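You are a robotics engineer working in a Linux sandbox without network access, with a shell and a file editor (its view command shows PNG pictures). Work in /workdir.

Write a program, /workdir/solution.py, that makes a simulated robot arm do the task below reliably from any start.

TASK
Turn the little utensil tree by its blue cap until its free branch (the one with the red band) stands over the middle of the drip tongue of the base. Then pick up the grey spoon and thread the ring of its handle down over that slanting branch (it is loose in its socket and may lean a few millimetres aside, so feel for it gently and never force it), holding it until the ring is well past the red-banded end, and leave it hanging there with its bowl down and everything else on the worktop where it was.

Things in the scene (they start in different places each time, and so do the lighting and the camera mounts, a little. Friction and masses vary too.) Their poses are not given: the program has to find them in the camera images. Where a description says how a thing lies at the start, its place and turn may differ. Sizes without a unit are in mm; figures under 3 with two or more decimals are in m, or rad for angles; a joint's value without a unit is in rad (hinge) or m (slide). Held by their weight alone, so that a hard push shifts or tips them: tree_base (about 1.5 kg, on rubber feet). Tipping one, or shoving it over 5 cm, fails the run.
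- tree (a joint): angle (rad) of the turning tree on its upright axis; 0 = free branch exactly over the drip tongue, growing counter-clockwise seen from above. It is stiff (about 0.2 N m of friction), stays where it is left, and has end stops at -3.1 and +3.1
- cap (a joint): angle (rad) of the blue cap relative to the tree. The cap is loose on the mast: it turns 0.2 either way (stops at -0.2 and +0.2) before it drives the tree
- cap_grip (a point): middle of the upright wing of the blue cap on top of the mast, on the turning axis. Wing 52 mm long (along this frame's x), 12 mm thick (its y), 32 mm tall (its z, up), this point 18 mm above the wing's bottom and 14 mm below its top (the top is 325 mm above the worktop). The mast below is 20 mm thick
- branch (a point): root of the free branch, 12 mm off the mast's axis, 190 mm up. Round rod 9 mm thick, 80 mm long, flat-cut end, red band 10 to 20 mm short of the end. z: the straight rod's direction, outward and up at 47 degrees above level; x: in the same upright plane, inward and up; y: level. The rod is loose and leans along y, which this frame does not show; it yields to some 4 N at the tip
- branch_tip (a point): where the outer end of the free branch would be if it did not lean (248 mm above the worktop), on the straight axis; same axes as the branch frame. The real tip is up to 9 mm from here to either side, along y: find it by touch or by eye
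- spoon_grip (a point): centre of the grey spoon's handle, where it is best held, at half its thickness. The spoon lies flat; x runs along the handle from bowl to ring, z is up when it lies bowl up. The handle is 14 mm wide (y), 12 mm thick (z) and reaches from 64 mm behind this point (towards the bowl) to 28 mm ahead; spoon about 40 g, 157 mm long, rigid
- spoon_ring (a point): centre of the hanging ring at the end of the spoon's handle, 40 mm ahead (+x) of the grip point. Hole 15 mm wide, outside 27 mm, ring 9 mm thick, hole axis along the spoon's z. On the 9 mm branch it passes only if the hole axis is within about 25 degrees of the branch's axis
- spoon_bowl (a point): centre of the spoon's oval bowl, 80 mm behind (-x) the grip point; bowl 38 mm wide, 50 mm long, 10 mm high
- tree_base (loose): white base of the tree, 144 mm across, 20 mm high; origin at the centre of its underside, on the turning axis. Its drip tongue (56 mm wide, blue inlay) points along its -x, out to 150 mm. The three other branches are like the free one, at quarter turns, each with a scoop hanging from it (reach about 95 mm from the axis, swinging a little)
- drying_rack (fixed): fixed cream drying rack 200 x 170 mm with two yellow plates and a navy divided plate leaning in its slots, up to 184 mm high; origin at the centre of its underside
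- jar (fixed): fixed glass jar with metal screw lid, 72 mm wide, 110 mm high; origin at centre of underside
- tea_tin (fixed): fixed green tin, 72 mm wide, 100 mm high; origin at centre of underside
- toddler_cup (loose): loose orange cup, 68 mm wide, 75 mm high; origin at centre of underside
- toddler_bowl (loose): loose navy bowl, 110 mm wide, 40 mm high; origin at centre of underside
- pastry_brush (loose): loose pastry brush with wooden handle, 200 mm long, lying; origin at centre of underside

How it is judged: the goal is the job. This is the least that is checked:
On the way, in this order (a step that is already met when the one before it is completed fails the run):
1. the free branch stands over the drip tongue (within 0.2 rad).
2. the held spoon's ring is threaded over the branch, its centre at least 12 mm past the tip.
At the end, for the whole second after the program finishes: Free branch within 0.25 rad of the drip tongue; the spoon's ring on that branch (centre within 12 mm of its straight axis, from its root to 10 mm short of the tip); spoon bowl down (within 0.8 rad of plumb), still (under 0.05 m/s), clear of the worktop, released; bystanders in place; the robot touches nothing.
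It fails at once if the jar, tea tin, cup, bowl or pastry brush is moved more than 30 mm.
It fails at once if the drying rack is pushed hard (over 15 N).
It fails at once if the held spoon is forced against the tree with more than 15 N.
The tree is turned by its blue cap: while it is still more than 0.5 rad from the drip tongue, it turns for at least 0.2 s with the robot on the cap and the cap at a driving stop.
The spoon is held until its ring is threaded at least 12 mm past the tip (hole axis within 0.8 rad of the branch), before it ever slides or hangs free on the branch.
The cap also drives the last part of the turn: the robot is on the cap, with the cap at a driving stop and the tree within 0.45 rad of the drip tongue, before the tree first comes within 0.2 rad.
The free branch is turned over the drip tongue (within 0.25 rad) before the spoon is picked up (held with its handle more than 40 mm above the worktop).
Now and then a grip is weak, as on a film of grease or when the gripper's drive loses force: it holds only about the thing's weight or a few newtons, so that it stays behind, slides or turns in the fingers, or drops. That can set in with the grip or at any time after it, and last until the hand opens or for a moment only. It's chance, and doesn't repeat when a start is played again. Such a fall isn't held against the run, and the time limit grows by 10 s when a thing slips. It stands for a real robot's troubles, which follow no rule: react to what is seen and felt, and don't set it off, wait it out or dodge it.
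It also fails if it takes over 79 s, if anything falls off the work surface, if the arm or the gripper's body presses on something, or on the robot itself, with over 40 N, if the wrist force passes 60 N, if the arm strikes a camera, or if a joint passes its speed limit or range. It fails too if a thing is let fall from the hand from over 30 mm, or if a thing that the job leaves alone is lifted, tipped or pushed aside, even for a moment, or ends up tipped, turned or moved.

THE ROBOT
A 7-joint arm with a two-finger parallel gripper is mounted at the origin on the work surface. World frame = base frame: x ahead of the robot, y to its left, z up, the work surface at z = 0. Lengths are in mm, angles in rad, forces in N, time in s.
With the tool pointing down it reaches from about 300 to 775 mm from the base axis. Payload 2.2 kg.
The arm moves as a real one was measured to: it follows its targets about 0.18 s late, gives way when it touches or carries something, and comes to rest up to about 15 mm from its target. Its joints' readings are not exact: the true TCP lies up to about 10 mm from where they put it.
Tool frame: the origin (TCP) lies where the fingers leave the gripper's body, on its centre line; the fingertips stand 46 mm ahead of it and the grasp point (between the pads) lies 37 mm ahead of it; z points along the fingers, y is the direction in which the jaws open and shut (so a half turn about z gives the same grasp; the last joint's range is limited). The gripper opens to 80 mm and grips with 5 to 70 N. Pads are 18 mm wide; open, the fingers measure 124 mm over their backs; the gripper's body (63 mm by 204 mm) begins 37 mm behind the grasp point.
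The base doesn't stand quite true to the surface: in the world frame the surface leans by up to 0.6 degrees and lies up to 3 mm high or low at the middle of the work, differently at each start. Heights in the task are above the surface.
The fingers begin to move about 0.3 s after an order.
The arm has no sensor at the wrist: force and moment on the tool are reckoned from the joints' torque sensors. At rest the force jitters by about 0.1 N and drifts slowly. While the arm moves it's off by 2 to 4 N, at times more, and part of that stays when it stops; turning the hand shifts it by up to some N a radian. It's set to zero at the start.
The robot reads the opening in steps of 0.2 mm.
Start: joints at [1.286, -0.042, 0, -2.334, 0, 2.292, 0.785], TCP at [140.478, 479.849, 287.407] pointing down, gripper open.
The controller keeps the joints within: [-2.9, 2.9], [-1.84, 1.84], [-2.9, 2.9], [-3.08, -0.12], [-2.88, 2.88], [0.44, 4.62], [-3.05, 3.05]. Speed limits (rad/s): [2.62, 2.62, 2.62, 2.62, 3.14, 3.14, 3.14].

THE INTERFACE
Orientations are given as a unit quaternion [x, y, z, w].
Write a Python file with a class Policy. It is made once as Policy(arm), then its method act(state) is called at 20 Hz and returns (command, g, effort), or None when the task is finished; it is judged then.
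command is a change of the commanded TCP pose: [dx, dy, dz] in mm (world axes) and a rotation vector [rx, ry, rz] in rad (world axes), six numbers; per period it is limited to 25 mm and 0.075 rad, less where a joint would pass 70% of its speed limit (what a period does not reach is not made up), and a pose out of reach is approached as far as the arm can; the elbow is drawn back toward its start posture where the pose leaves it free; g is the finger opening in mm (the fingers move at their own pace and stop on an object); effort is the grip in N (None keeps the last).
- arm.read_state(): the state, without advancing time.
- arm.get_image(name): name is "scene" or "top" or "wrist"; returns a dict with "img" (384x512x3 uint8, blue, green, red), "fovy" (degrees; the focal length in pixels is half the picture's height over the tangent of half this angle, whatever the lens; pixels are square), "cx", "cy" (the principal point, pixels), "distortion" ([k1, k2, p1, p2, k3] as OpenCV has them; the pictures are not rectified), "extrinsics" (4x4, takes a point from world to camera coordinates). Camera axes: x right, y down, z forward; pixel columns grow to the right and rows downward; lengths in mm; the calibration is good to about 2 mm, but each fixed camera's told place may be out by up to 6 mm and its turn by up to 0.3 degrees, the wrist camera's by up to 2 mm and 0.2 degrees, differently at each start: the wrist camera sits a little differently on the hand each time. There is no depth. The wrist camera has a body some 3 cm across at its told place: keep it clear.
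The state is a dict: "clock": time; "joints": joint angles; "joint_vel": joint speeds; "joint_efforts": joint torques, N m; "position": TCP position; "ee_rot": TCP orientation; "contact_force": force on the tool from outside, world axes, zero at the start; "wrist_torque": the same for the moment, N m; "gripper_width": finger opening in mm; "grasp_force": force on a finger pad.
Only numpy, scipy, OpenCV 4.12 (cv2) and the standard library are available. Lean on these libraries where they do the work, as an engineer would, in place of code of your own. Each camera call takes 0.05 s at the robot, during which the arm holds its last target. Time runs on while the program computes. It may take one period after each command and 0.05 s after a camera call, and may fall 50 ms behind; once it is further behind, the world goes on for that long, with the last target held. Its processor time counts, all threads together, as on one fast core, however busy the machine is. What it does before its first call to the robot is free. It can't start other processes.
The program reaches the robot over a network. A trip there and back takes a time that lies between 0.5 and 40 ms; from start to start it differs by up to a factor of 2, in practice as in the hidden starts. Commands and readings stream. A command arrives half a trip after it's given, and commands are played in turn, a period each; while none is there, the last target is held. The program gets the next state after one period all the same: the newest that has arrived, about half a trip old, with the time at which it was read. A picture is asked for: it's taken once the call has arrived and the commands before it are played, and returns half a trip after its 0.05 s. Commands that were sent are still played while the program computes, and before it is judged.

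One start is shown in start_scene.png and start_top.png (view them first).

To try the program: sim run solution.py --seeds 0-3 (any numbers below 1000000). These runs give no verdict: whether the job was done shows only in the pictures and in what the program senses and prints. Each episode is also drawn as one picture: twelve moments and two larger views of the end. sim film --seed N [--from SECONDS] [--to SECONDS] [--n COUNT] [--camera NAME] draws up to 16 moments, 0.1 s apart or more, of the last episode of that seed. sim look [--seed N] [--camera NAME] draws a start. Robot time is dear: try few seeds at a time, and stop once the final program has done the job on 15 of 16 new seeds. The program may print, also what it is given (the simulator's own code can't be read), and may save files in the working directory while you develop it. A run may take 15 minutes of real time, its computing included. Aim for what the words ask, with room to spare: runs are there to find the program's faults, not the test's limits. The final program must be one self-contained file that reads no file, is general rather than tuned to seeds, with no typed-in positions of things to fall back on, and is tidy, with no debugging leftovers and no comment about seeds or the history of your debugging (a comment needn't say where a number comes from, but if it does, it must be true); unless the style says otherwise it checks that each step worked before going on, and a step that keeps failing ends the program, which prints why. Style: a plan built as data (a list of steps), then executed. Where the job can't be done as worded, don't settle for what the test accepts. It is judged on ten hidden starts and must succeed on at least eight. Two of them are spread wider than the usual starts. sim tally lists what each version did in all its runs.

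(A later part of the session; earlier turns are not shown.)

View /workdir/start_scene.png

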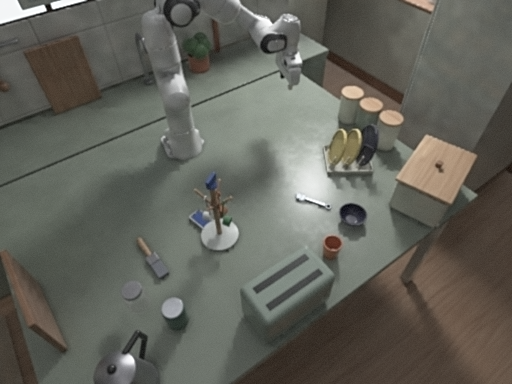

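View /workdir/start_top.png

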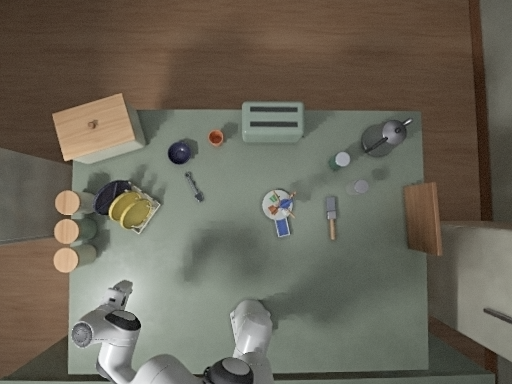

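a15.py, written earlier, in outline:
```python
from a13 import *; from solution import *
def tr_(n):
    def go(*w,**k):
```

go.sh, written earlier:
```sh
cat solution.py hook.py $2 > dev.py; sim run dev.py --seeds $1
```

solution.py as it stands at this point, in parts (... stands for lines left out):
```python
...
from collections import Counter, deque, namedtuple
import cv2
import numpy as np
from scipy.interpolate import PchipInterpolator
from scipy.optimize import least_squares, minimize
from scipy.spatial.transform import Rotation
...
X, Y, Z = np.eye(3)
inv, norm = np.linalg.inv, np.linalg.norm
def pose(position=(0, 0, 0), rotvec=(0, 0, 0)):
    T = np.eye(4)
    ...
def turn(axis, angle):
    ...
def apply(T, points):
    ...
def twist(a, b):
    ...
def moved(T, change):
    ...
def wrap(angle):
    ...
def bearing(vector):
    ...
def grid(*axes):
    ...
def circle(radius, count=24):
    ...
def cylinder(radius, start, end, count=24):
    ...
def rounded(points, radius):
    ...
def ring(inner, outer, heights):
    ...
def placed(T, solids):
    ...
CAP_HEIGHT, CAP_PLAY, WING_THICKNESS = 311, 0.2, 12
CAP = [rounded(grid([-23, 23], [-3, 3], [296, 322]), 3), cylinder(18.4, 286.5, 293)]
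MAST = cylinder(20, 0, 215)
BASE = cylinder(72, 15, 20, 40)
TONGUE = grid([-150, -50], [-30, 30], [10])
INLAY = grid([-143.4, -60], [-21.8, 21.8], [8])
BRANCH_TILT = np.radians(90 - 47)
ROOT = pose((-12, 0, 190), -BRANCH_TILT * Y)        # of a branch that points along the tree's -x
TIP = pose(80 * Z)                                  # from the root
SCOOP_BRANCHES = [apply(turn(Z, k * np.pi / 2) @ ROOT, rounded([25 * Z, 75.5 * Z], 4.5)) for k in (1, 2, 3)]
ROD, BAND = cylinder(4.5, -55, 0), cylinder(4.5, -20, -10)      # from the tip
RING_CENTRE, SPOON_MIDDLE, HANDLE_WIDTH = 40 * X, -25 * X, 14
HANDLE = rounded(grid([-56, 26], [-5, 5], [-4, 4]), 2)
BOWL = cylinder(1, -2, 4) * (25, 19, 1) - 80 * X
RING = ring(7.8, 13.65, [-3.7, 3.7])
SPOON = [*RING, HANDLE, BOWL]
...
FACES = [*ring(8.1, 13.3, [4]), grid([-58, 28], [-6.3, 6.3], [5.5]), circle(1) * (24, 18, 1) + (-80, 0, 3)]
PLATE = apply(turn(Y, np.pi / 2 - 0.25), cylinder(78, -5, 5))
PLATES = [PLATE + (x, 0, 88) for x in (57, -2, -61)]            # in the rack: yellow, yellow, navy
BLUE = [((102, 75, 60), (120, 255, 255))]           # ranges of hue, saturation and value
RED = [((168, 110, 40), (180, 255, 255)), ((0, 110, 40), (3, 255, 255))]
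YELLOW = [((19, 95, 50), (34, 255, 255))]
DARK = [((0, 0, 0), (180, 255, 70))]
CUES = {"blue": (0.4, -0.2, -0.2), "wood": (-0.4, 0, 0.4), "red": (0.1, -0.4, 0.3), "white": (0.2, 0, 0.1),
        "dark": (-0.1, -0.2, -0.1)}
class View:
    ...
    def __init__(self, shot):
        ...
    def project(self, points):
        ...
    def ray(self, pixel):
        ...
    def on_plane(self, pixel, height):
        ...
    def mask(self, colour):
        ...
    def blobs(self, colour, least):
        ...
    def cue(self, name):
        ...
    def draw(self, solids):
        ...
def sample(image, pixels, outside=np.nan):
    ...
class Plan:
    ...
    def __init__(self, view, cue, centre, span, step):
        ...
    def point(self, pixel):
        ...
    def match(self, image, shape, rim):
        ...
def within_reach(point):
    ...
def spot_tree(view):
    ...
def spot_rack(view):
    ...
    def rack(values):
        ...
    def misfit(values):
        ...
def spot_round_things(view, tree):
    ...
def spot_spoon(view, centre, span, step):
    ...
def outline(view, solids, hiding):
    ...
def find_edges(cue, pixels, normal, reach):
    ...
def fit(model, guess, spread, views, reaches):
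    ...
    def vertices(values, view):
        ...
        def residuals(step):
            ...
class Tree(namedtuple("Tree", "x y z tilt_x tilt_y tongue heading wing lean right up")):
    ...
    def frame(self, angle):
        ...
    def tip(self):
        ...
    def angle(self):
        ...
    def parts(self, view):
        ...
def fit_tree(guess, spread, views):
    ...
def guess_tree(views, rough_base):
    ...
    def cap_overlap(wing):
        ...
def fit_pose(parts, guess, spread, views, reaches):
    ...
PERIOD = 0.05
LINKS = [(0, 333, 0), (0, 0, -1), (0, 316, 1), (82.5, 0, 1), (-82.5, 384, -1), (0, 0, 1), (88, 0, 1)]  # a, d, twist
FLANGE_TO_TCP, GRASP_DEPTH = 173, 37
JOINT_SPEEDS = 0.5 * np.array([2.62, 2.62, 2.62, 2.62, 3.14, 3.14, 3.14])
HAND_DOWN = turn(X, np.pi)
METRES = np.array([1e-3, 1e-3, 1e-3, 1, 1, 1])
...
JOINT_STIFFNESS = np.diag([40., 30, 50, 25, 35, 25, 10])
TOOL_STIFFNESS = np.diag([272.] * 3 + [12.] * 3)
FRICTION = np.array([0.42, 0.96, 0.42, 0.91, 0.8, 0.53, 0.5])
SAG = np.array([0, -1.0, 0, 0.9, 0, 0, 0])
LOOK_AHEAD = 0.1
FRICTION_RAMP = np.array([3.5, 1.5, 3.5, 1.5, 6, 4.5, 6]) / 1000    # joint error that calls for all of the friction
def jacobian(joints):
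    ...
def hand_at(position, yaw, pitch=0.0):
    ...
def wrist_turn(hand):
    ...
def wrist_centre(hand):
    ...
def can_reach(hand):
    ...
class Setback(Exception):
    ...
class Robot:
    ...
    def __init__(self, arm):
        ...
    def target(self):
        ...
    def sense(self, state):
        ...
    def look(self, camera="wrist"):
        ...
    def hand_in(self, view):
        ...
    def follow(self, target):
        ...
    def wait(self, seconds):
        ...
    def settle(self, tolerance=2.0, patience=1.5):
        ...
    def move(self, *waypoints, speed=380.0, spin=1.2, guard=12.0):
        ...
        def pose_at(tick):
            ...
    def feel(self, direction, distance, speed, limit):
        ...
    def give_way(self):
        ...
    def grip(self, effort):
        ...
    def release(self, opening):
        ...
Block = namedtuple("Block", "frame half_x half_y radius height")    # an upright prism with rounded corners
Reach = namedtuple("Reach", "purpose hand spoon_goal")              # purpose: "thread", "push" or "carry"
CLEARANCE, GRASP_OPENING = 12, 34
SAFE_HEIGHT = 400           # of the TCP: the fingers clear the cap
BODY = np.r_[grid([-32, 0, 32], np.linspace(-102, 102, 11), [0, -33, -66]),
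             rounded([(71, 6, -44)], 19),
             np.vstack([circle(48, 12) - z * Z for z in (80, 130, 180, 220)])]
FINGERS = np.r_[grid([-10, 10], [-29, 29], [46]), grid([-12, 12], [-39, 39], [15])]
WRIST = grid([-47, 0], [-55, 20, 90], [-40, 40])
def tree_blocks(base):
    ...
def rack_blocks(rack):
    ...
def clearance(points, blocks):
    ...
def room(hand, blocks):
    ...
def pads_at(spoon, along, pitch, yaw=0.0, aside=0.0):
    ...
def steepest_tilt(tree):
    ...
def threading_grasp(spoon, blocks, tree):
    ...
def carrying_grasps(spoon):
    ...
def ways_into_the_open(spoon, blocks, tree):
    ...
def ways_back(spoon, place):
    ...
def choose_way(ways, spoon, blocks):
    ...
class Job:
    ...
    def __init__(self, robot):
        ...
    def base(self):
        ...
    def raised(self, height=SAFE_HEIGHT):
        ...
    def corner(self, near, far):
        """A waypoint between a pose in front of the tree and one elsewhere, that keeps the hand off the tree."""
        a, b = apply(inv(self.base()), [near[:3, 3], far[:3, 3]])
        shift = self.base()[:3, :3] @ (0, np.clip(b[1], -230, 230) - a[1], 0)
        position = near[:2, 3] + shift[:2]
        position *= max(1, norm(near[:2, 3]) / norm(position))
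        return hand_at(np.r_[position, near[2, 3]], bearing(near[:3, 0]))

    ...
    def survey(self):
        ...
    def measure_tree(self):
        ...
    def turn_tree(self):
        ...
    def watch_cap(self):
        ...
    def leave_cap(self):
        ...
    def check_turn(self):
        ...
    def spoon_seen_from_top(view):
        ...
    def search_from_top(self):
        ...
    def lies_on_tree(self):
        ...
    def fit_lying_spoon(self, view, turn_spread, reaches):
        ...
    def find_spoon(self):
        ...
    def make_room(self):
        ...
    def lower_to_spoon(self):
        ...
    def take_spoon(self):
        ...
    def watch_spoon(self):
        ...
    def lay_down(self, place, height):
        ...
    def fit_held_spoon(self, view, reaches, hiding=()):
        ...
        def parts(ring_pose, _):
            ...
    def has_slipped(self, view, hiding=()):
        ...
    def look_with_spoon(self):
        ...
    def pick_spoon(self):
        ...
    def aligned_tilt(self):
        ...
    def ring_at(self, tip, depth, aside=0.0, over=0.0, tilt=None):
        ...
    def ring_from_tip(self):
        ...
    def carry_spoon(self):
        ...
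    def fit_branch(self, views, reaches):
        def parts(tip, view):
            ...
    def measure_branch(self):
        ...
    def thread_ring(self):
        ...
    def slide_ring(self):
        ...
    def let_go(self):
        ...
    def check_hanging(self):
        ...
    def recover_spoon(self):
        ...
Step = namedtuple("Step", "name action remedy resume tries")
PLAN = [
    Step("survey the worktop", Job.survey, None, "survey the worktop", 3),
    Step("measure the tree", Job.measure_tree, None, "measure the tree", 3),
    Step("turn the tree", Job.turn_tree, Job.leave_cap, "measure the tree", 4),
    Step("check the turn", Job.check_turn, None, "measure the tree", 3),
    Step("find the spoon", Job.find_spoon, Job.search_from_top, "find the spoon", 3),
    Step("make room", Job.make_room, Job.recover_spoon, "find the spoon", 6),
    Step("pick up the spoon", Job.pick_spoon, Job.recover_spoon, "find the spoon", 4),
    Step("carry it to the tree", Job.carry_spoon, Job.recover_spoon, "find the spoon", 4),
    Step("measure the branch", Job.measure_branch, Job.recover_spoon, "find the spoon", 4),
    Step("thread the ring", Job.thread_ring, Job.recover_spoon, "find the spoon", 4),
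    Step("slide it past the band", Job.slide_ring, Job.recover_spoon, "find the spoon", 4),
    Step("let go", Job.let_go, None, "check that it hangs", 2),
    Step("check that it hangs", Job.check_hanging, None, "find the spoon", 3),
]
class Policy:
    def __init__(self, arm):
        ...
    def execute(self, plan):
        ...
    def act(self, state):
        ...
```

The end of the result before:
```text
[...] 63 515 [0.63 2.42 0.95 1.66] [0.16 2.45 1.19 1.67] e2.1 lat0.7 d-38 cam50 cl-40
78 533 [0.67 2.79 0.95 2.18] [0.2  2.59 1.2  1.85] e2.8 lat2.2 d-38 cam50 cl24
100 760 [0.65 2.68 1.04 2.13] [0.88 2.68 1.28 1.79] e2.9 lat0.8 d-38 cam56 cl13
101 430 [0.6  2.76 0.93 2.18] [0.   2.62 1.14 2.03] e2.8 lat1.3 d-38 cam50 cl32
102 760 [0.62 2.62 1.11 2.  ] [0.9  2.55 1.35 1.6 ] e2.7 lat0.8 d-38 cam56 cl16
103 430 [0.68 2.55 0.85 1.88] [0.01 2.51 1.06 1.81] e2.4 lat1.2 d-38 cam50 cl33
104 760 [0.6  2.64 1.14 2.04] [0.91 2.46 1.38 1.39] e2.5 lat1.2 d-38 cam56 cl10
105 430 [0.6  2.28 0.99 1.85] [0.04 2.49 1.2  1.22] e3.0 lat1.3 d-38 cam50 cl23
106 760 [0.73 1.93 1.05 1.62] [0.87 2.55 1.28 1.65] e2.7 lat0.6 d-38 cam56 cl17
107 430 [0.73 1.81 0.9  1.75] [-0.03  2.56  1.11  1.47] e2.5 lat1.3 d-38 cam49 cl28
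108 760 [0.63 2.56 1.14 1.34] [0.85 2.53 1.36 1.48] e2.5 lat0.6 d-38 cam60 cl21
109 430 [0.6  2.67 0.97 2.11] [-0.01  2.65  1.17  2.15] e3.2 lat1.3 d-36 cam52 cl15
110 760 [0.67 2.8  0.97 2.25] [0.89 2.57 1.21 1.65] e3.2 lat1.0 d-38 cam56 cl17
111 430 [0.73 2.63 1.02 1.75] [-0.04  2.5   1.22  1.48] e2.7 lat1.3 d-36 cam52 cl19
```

```bash
cd /workdir; cat > a17.py <<'E'
from a15 import *
b,sp,bl,re,tr=R[60]; sp=re.spoon_goal
A=Arm(np.array([.3,.2,0,-2.1,0,2.5,.785])); r=Robot(A); j=Job(r); j.tree=tr
h=threading_grasp(sp,bl,tr)[1]; run(A,r,r.move(pose(55*Z)@h)); j.held=inv(h)@sp
def cb():
    P=np.r_[apply(r.hand,np.r_[BODY,FINGERS]),apply(r.hand@j.held,np.vstack(SPOON)[::9])]
    print(apply(inv(j.base()),r.hand[:3,3]),[round(clearance(P,[k])) for k in [Block(j.base(),0,0,72,255),Block(j.base(),0,0,28,326)]+bl[:4]])
run(A,r,j.carry_spoon(),cb)
E
python3 a17.py | awk 'NR%4==0'
```

```text
[197.71 479.51  91.6 ] [347, 391, 107, 79, 43, 44]
[200.71 479.24 106.47] [348, 392, 107, 107, 42, 44]
[200.27 478.47 151.05] [347, 391, 214, 152, 118, 45]
[202.6  478.12 229.47] [348, 392, 411, 348, 248, 74]
[204.67 478.02 288.83] [348, 392, 558, 495, 395, 148]
[199.49 469.9  292.75] [338, 382, 567, 505, 405, 157]
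[183.17 435.45 278.3 ] [299, 343, 528, 466, 366, 178]
[154.18 381.3  274.93] [236, 280, 507, 444, 344, 198]
[114.53 320.14 278.01] [163, 207, 497, 434, 351, 234]
[ 64.86 250.58 279.71] [80, 124, 481, 435, 380, 314]
[ 10.6  182.94 280.47] [58, 54, 502, 472, 451, 399]
[-38.25 129.63 280.95] [28, 0, 537, 525, 489, 472]
[-81.62  86.44 278.75] [16, 22, 568, 573, 515, 532]
[-123.54   47.58  274.58] [22, 29, 614, 583, 571, 588]
[-146.68   27.5   272.25] [24, 46, 621, 595, 601, 618]
```

```bash
cd /workdir; sed -i 's|position \*= max(1, norm(near\[:2, 3\]) / norm(position))|position *= max(1, 330 / norm(position))|' solution.py; sed -i 's/cl<0/cl<8/' a15.py; python3 a15.py | head -12; sh go.sh 18,34,82,1
```

```text
30 519 [0.67 2.33 1.11 1.54] [0.16 2.35 1.34 1.61] e1.8 lat2.7 d-38 cam49 cl24
34 461 [0.66 2.71 0.89 2.18] [0.05 2.61 1.12 1.51] e2.8 lat1.0 d-38 cam49 cl23
50 514 [0.73 2.83 0.79 2.26] [0.11 2.47 1.03 1.96] e3.1 lat2.8 d-38 cam49 cl28
63 515 [0.63 2.42 0.95 1.66] [0.16 2.45 1.19 1.67] e2.1 lat0.7 d-38 cam50 cl-40
78 533 [0.67 2.79 0.95 2.18] [0.2  2.59 1.2  1.85] e2.8 lat2.2 d-38 cam50 cl24
100 760 [0.65 2.68 1.04 2.13] [0.88 2.68 1.28 1.79] e2.9 lat0.8 d-38 cam56 cl13
101 430 [0.6  2.76 0.93 2.18] [0.   2.61 1.14 2.03] e2.8 lat1.3 d-38 cam50 cl30
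102 760 [0.62 2.62 1.11 2.  ] [0.9  2.55 1.35 1.6 ] e2.7 lat0.8 d-38 cam56 cl16
103 430 [0.68 2.55 0.85 1.88] [0.01 2.51 1.06 1.83] e2.4 lat1.3 d-38 cam50 cl32
104 760 [0.6  2.64 1.14 2.04] [0.91 2.46 1.38 1.39] e2.5 lat1.2 d-38 cam56 cl10
105 430 [0.6  2.28 0.99 1.85] [0.04 2.49 1.2  1.22] e3.0 lat1.3 d-38 cam50 cl23
106 760 [0.73 1.93 1.05 1.62] [0.87 2.55 1.28 1.65] e2.7 lat0.6 d-38 cam56 cl17
seed 18: ran (46.08 s, 0.96 s of it while the program computed)
  peaks (forces smoothed over 0.04 s; joint_speed as a share of its limit): {'wrist_N': 7.44, 'joint_speed': 0.53}
  printed:
    0.1 survey the worktop [ 1.29 -0.04  0.   -2.33  0.    2.29  0.79] w80.6 f0
    0.1 measure the tree [ 1.29 -0.04  0.   -2.33  0.    2.29  0.79] w80.6 f0
        fit measure the tree [1, 2] [ 528.2  -174.37  315.73   -0.01   -0.02   -0.42    1.93    1.95    0.03    0.26   -1.09] [0.96 0.91 0.72 0.92 0.82] 0.05s
        angle 2.350 cap 0.022
    5.8 turn the tree [-0.04 -0.01 -0.26 -1.98 -0.01  1.97 -0.61] w79.9 f0
    13.4 check the turn [-0.27  0.03 -0.05 -2.07 -0.    2.12  1.11] w32.5 f0
        fit check the turn [3] [ 529.24 -173.82  315.63   -0.01   -0.02   -0.42   -0.43   -0.63    0.03    0.26   -1.09] [0.87 0.86 0.71 0.55 0.85] 0.03s
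        angle -0.003 cap -0.200
    14.4 find the spoon [-0.27 -0.01 -0.04 -2.   -0.    2.01  1.11] w79.9 f0
        fit find the spoon [4] [ 0.13  0.79  0.73 -0.    0.    0.  ] [1.] 0.00s
    16.8 make room [ 0.23 -0.09  0.27 -2.11  0.03  2.12  0.76] w79.9 f0
        fit make room [5] [-1.85  0.45  0.97  0.   -0.   -0.01] [0.49] 0.02s
        reach push
    23.8 find the spoon [ 0.03  0.52  0.35 -2.28  0.88  2.81 -1.29] w33.9 f0
        fit find the spoon [6] [-0.67 -0.09 -0.21 -0.   -0.   -0.02] [1.] 0.00s
    26.7 make room [ 0.08 -0.18  0.27 -2.2   0.06  2.13  0.74] w79.9 f0
        reach thread
    26.7 pick up the spoon [ 0.08 -0.18  0.27 -2.2   0.06  2.13  0.74] w79.9 f0
        fit pick up the spoon [7] [-5.77  1.95  0.08  0.   -0.    0.  ] [0.87] 0.02s
        fit pick up the spoon [8] [ 0.45 -0.48  3.31 -0.01 -0.01  0.  ] [0.86 0.76] 0.02s
        ring in hand [62.73  0.46 11.47] pitch 0.49
    32.9 carry it to the tree [ 0.23  0.54  0.1  -1.99  0.12  2.07  1.05] w13.5 f45
    35.3 measure the branch [-0.05 -0.34 -0.21 -2.76 -0.2   2.69  1.11] w13.5 f45
        fit measure the branch [9] [ 0.04 -0.01  0.14  0.   -0.   -0.  ] [0.89 0.45] 0.02s
        fit measure the branch [9] [-1.86 -0.95  3.98 -0.01  0.   -0.  ] [0.97 0.66] 0.01s
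        fit measure the branch [10] [-0.13  0.03 -0.08  0.   -0.   -0.  ] [0.88 0.56] 0.02s
        fit measure the branch [9, 10] [-0.39 -0.13 -0.53 -0.   -0.   -0.  ] [0.92 0.56] 0.02s
    36.6 thread the ring [-0.13 -0.32 -0.22 -2.79 -0.15  2.74  0.97] w13.5 f45
        fit thread the ring [11] [-0.    0.01  0.08  0.   -0.   -0.  ] [0.89 0.53] 0.02s
        fit thread the ring [12] [ 0.22 -0.21  1.34  0.   -0.    0.  ] [0.75] 0.01s
        fit thread the ring [12] [-0.04  0.08 -0.08 -0.01  0.01 -0.  ] [0.81 0.58] 0.02s
        ring from tip [ -0.79   0.23 -16.93] cam r 63
    39.8 slide it past the band [-0.22 -0.16 -0.07 -2.73 -0.07  2.84  0.96] w13.5 f45
        ring from tip [ -0.61   0.21 -38.2 ] cam r 51
    41.8 let go [-0.26 -0.07 -0.03 -2.71 -0.07  2.96  0.96] w13.5 f45
    43.7 check that it hangs [-0.27 -0.29 -0.02 -2.78 -0.05  2.77  0.95] w49.9 f0
        fit check that it hangs [14] [-1.61 -2.46  0.98  0.01 -0.01 -0.  ] [0.87] 0.01s
        fit check that it hangs [15] [-1.91 -2.38  2.25  0.02 -0.03  0.  ] [0.89] 0.01s
        fit check that it hangs [16] [-1.91 -2.29  2.38  0.01 -0.03  0.  ] [0.89] 0.01s
    The spoon hangs on the free branch.
    d/run_528_-163.pkl
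seed 34: ran (34.57 s, 0.72 s of it while the program computed)
  peaks (forces smoothed over 0.04 s; joint_speed as a share of its limit): {'wrist_N': 6.08, 'joint_speed': 0.48}
  printed:
    0.1 survey the worktop [ 1.29 -0.04  0.   -2.33  0.    2.29  0.79] w80.6 f0
    0.1 measure the tree [ 1.29 -0.04  0.   -2.33 -0.    2.29  0.79] w80.6 f0
        fit measure the tree [1, 2] [464.32 -12.58 310.    -0.01  -0.01   0.     1.73   1.83   0.08  -0.78  -1.27] [0.99 0.86 0.78 1.   0.86] 0.05s
        angle 1.725 cap 0.102
    5.5 turn the tree [ 0.32 -0.31 -0.31 -2.29 -0.11  1.98 -0.69] w79.9 f0
    11.8 check the turn [-0.09 -0.23  0.07 -2.38  0.01  2.15  0.96] w32.5 f0
        fit check the turn [3] [463.93 -12.68 309.96  -0.01  -0.01   0.     0.    -0.21   0.08  -0.78  -1.27] [0.88 0.87 0.79 1.   0.83] 0.02s
        angle 0.000 cap -0.209
    12.6 find the spoon [-0.08 -0.29  0.06 -2.29  0.01  2.02  0.96] w79.5 f0
        fit find the spoon [4] [ 1.09 -1.91 -3.65  0.   -0.   -0.06] [0.99] 0.01s
    14.1 make room [ 0.2  -0.13  0.17 -2.16  0.03  2.13  0.77] w79.9 f0
        reach thread
    14.1 pick up the spoon [ 0.2  -0.13  0.17 -2.16  0.03  2.13  0.77] w79.9 f0
        fit pick up the spoon [5] [-0.09  3.49  3.66  0.   -0.   -0.  ] [0.79] 0.02s
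        fit pick up the spoon [6] [-5.19  0.99 -1.34  0.   -0.01  0.  ] [0.88 0.76] 0.02s
        ring in hand [58.81 -1.02 14.6 ] pitch 0.51
    20.4 carry it to the tree [ 0.35  0.62  0.03 -1.84 -0.01  1.97  0.82] w13.5 f45
    23.2 measure the branch [ 0.18 -0.72 -0.24 -2.99 -0.14  2.45  0.83] w13.5 f45
        fit measure the branch [7] [-0.13  0.05 -0.11 -0.01  0.01  0.  ] [0.87 0.54] 0.01s
        fit measure the branch [7] [-1.86 -0.54  3.58 -0.    0.    0.  ] [0.93 0.54] 0.01s
        fit measure the branch [8] [-0.1   0.02 -0.08 -0.    0.01  0.  ] [0.87 0.56] 0.02s
        fit measure the branch [7, 8] [-0.7  -0.16  0.5   0.   -0.    0.  ] [0.86 0.55] 0.02s
    24.5 thread the ring [ 0.13 -0.65 -0.33 -2.97 -0.19  2.51  0.73] w13.5 f45
        fit thread the ring [9] [-0.23  0.11 -0.29 -0.    0.01  0.  ] [0.88 0.58] 0.02s
        fit thread the ring [10] [ 1.02 -0.16  0.45  0.   -0.    0.  ] [0.76] 0.01s
        fit thread the ring [10] [-0.25  0.13 -0.28 -0.01  0.03  0.  ] [0.82 0.72] 0.02s
        ring from tip [ -1.43   0.33 -16.  ] cam r 56
    28.2 slide it past the band [ 0.2  -0.48 -0.32 -2.95 -0.16  2.66  0.78] w13.5 f45
        ring from tip [  0.04   0.27 -34.39] cam r 50
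    30.3 let go [ 0.24 -0.37 -0.36 -2.99 -0.15  2.94  0.77] w13.5 f45
    32.2 check that it hangs [ 0.16 -0.64 -0.29 -2.99 -0.15  2.55  0.77] w49.9 f0
        fit check that it hangs [12] [-0.96 -2.76 -0.01 -0.02  0.01  0.09] [0.97] 0.01s
        fit check that it hangs [13] [-1.   -2.79  0.04 -0.02  0.01  0.09] [0.97] 0.01s
        fit check that it hangs [14] [-1.   -2.79 -0.08 -0.02  0.01  0.09] [0.98] 0.01s
    The spoon hangs on the free branch.
    d/run_459_-10.pkl
seed 82: ran (43.9 s, 0.99 s of it while the program computed)
  peaks (forces smoothed over 0.04 s; joint_speed as a share of its limit): {'wrist_N': 6.33, 'joint_speed': 0.46}
  printed:
    0.1 survey the worktop [ 1.29 -0.04  0.   -2.33 -0.    2.29  0.79] w80.6 f0
    0.1 measure the tree [ 1.29 -0.04  0.   -2.33  0.    2.29  0.79] w80.6 f0
        fit measure the tree [1, 2] [637.47 -24.26 315.3   -0.01  -0.01   0.25   1.87   2.03  -0.05  -0.3   -0.28] [0.97 0.86 0.78 1.   0.8 ] 0.05s
        angle 1.625 cap 0.155
    5.7 turn the tree [ 0.1   0.23 -0.14 -1.67  0.04  1.89 -1.04] w79.9 f0
    12.4 check the turn [ 0.07  0.28 -0.12 -1.74  0.03  2.02  0.7 ] w32.5 f0
        fit check the turn [3] [637.84 -24.36 315.15  -0.01  -0.01   0.25   0.25   0.04  -0.06  -0.3   -0.28] [0.88 0.86 0.8  1.   0.85] 0.03s
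        angle -0.001 cap -0.203
    13.4 find the spoon [ 0.05  0.25 -0.09 -1.65  0.02  1.92  0.7 ] w79.9 f0
        fit find the spoon [4] [ 0.13  0.19  0.97 -0.    0.    0.03] [1.] 0.01s
    14.9 make room [ 0.18 -0.03  0.05 -2.04 -0.    2.11  0.79] w79.9 f0
        fit make room [5] [-4.01  0.43  0.86  0.    0.   -0.  ] [0.59] 0.02s
        reach push
    22.1 find the spoon [ 0.58  0.81 -0.18 -1.64 -0.36  2.02  0.13] w33.9 f0
        fit find the spoon [6] [-0.74  1.19  1.03 -0.    0.    0.03] [1.] 0.01s
    24.8 make room [ 0.55  0.13 -0.22 -1.83  0.03  2.06  0.75] w79.9 f0
        reach thread
    24.8 pick up the spoon [ 0.55  0.13 -0.22 -1.83  0.03  2.06  0.75] w79.9 f0
        fit pick up the spoon [7] [-5.37  1.46  1.54  0.   -0.    0.01] [0.95] 0.02s
        fit pick up the spoon [8] [-0.92  0.36  0.82  0.    0.01  0.  ] [0.9  0.85] 0.02s
        ring in hand [60.78 -0.27 23.22] pitch 0.36
    30.9 carry it to the tree [ 0.24  0.7   0.06 -1.68  0.16  2.07  1.21] w13.5 f45
    33.6 measure the branch [ 0.15 -0.15 -0.2  -2.63  0.08  2.87  0.45] w13.5 f45
        fit measure the branch [9] [-0.1   0.03 -0.03  0.   -0.   -0.  ] [0.94 0.48] 0.02s
        fit measure the branch [9] [-2.9  -1.18  2.96  0.    0.    0.  ] [0.93 0.6 ] 0.01s
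        fit measure the branch [10] [-0.11  0.02  0.07  0.    0.   -0.01] [0.8  0.43] 0.02s
        fit measure the branch [9, 10] [-0.72 -0.27  1.05 -0.    0.01 -0.  ] [0.74 0.44] 0.02s
    34.7 thread the ring [ 0.12 -0.06 -0.23 -2.55  0.25  2.88  0.23] w13.5 f45
        fit thread the ring [11] [-0.1   0.06 -0.02  0.   -0.   -0.  ] [0.9  0.51] 0.02s
        fit thread the ring [12] [ 1.04  0.14  0.84  0.   -0.    0.  ] [0.99] 0.01s
        fit thread the ring [12] [-0.14  0.07 -0.11  0.01  0.   -0.  ] [0.9  0.43] 0.01s
        ring from tip [ -1.63  -0.03 -16.42] cam r 72
    37.7 slide it past the band [ 0.02  0.04 -0.07 -2.52  0.29  2.95  0.25] w13.5 f45
        ring from tip [ -0.25  -0.28 -38.05] cam r 57
    39.6 let go [-0.04  0.12 -0.   -2.47  0.3   2.98  0.24] w13.5 f45
    41.5 check that it hangs [-0.08 -0.06  0.01 -2.56  0.26  2.9   0.27] w49.9 f0
        fit check that it hangs [14] [-3.    3.6  -2.39  0.02  0.02 -0.08] [0.81] 0.02s
        fit check that it hangs [15] [-3.06  3.7  -2.35  0.02  0.02 -0.08] [0.73] 0.02s
        fit check that it hangs [16] [-3.03  3.72 -2.4   0.03  0.02 -0.08] [0.72] 0.01s
    The spoon hangs on the free branch.
    d/run_629_-17.pkl
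seed 1: ran (27.91 s, 0.72 s of it while the program computed)
  peaks (forces smoothed over 0.04 s; joint_speed as a share of its limit): {'wrist_N': 7.0, 'joint_speed': 0.47}
  printed:
    0.1 survey the worktop [ 1.29 -0.04  0.   -2.33  0.    2.29  0.79] w80.6 f0
    0.1 measure the tree [ 1.29 -0.04  0.   -2.33  0.    2.29  0.79] w80.6 f0
        fit measure the tree [1, 2] [613.76 -72.28 313.2   -0.02  -0.     0.22   1.72   1.7    0.07  -1.36  -1.04] [0.96 0.9  0.78 0.97 0.79] 0.05s
        angle 1.502 cap -0.028
    5.7 turn the tree [ 0.07  0.17 -0.17 -1.75  0.04  1.92 -1.09] w79.9 f0
    11.8 check the turn [-0.01  0.22 -0.11 -1.82  0.01  2.05  0.65] w32.5 f0
        fit check the turn [3] [613.57 -72.33 312.73  -0.01  -0.     0.22   0.22   0.02   0.07  -1.36  -1.04] [0.99 0.87 0.78 1.   0.84] 0.03s
        angle -0.001 cap -0.203
    12.9 find the spoon [-0.03  0.19 -0.09 -1.74  0.    1.93  0.66] w79.9 f0
        fit find the spoon [4] [-0.21  0.76  0.08 -0.    0.   -0.02] [1.] 0.00s
    14.6 make room [ 0.18 -0.14  0.12 -2.17  0.01  2.12  0.77] w79.9 f0
        reach thread
    14.6 pick up the spoon [ 0.18 -0.14  0.12 -2.17  0.01  2.12  0.77] w79.9 f0
        fit pick up the spoon [5] [-4.43  2.72 -0.28  0.    0.    0.01] [0.94] 0.02s
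        fit pick up the spoon [6] [-0.33  1.45  0.15  0.01  0.02  0.  ] [0.94 0.78] 0.02s
        ring in hand [61.44 -1.54 21.54] pitch 0.37
    20.6 carry it to the tree [ 0.28  0.54  0.   -1.98 -0.06  2.13  0.71] w13.5 f45
    23.1 measure the branch [ 0.26 -0.21 -0.47 -2.63  0.29  2.75  0.08] w13.5 f45
        fit measure the branch [7] [-0.04  0.02  0.03  0.   -0.   -0.  ] [0.94 0.57] 0.01s
    23.4 s, measure the branch: the wrist camera does not show the red band
        fit measure the branch [8] [-0.04  0.02  0.03  0.   -0.    0.  ] [0.93 0.6 ] 0.01s
    24.4 measure the branch [ 0.2  -0.18 -0.39 -2.62  0.34  2.76  0.04] w13.5 f45
        fit measure the branch [9] [-0.02 -0.    0.08  0.   -0.   -0.  ] [0.92 0.59] 0.01s
    24.4 s, measure the branch: the wrist camera does not show the red band
        fit measure the branch [10] [-0.03  0.01  0.03  0.   -0.   -0.  ] [0.93 0.59] 0.02s
    25.4 measure the branch [ 0.13 -0.18 -0.32 -2.61  0.36  2.75  0.02] w13.5 f45
        fit measure the branch [11] [-0.03  0.01  0.04  0.   -0.   -0.  ] [0.93 0.6 ] 0.01s
    25.5 s, measure the branch: the wrist camera does not show the red band
        fit measure the branch [12] [-0.03  0.01  0.03  0.   -0.   -0.  ] [0.94 0.59] 0.02s
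    26.5 measure the branch [ 0.09 -0.18 -0.28 -2.61  0.38  2.75  0.  ] w13.5 f45
        fit measure the branch [13] [-0.03  0.01  0.04  0.   -0.   -0.  ] [0.93 0.59] 0.01s
    26.6 s, measure the branch: the wrist camera does not show the red band
    Stopping: 'measure the branch' has not worked in 4 tries.
    d/run_608_-54.pkl
seed 1 drawn, picture: /workdir/pics/film_10_1.png
seed 18 drawn, picture: /workdir/pics/film_10_18.png
seed 34 drawn, picture: /workdir/pics/film_10_34.png
seed 82 drawn, picture: /workdir/pics/film_10_82.png
4 run
```

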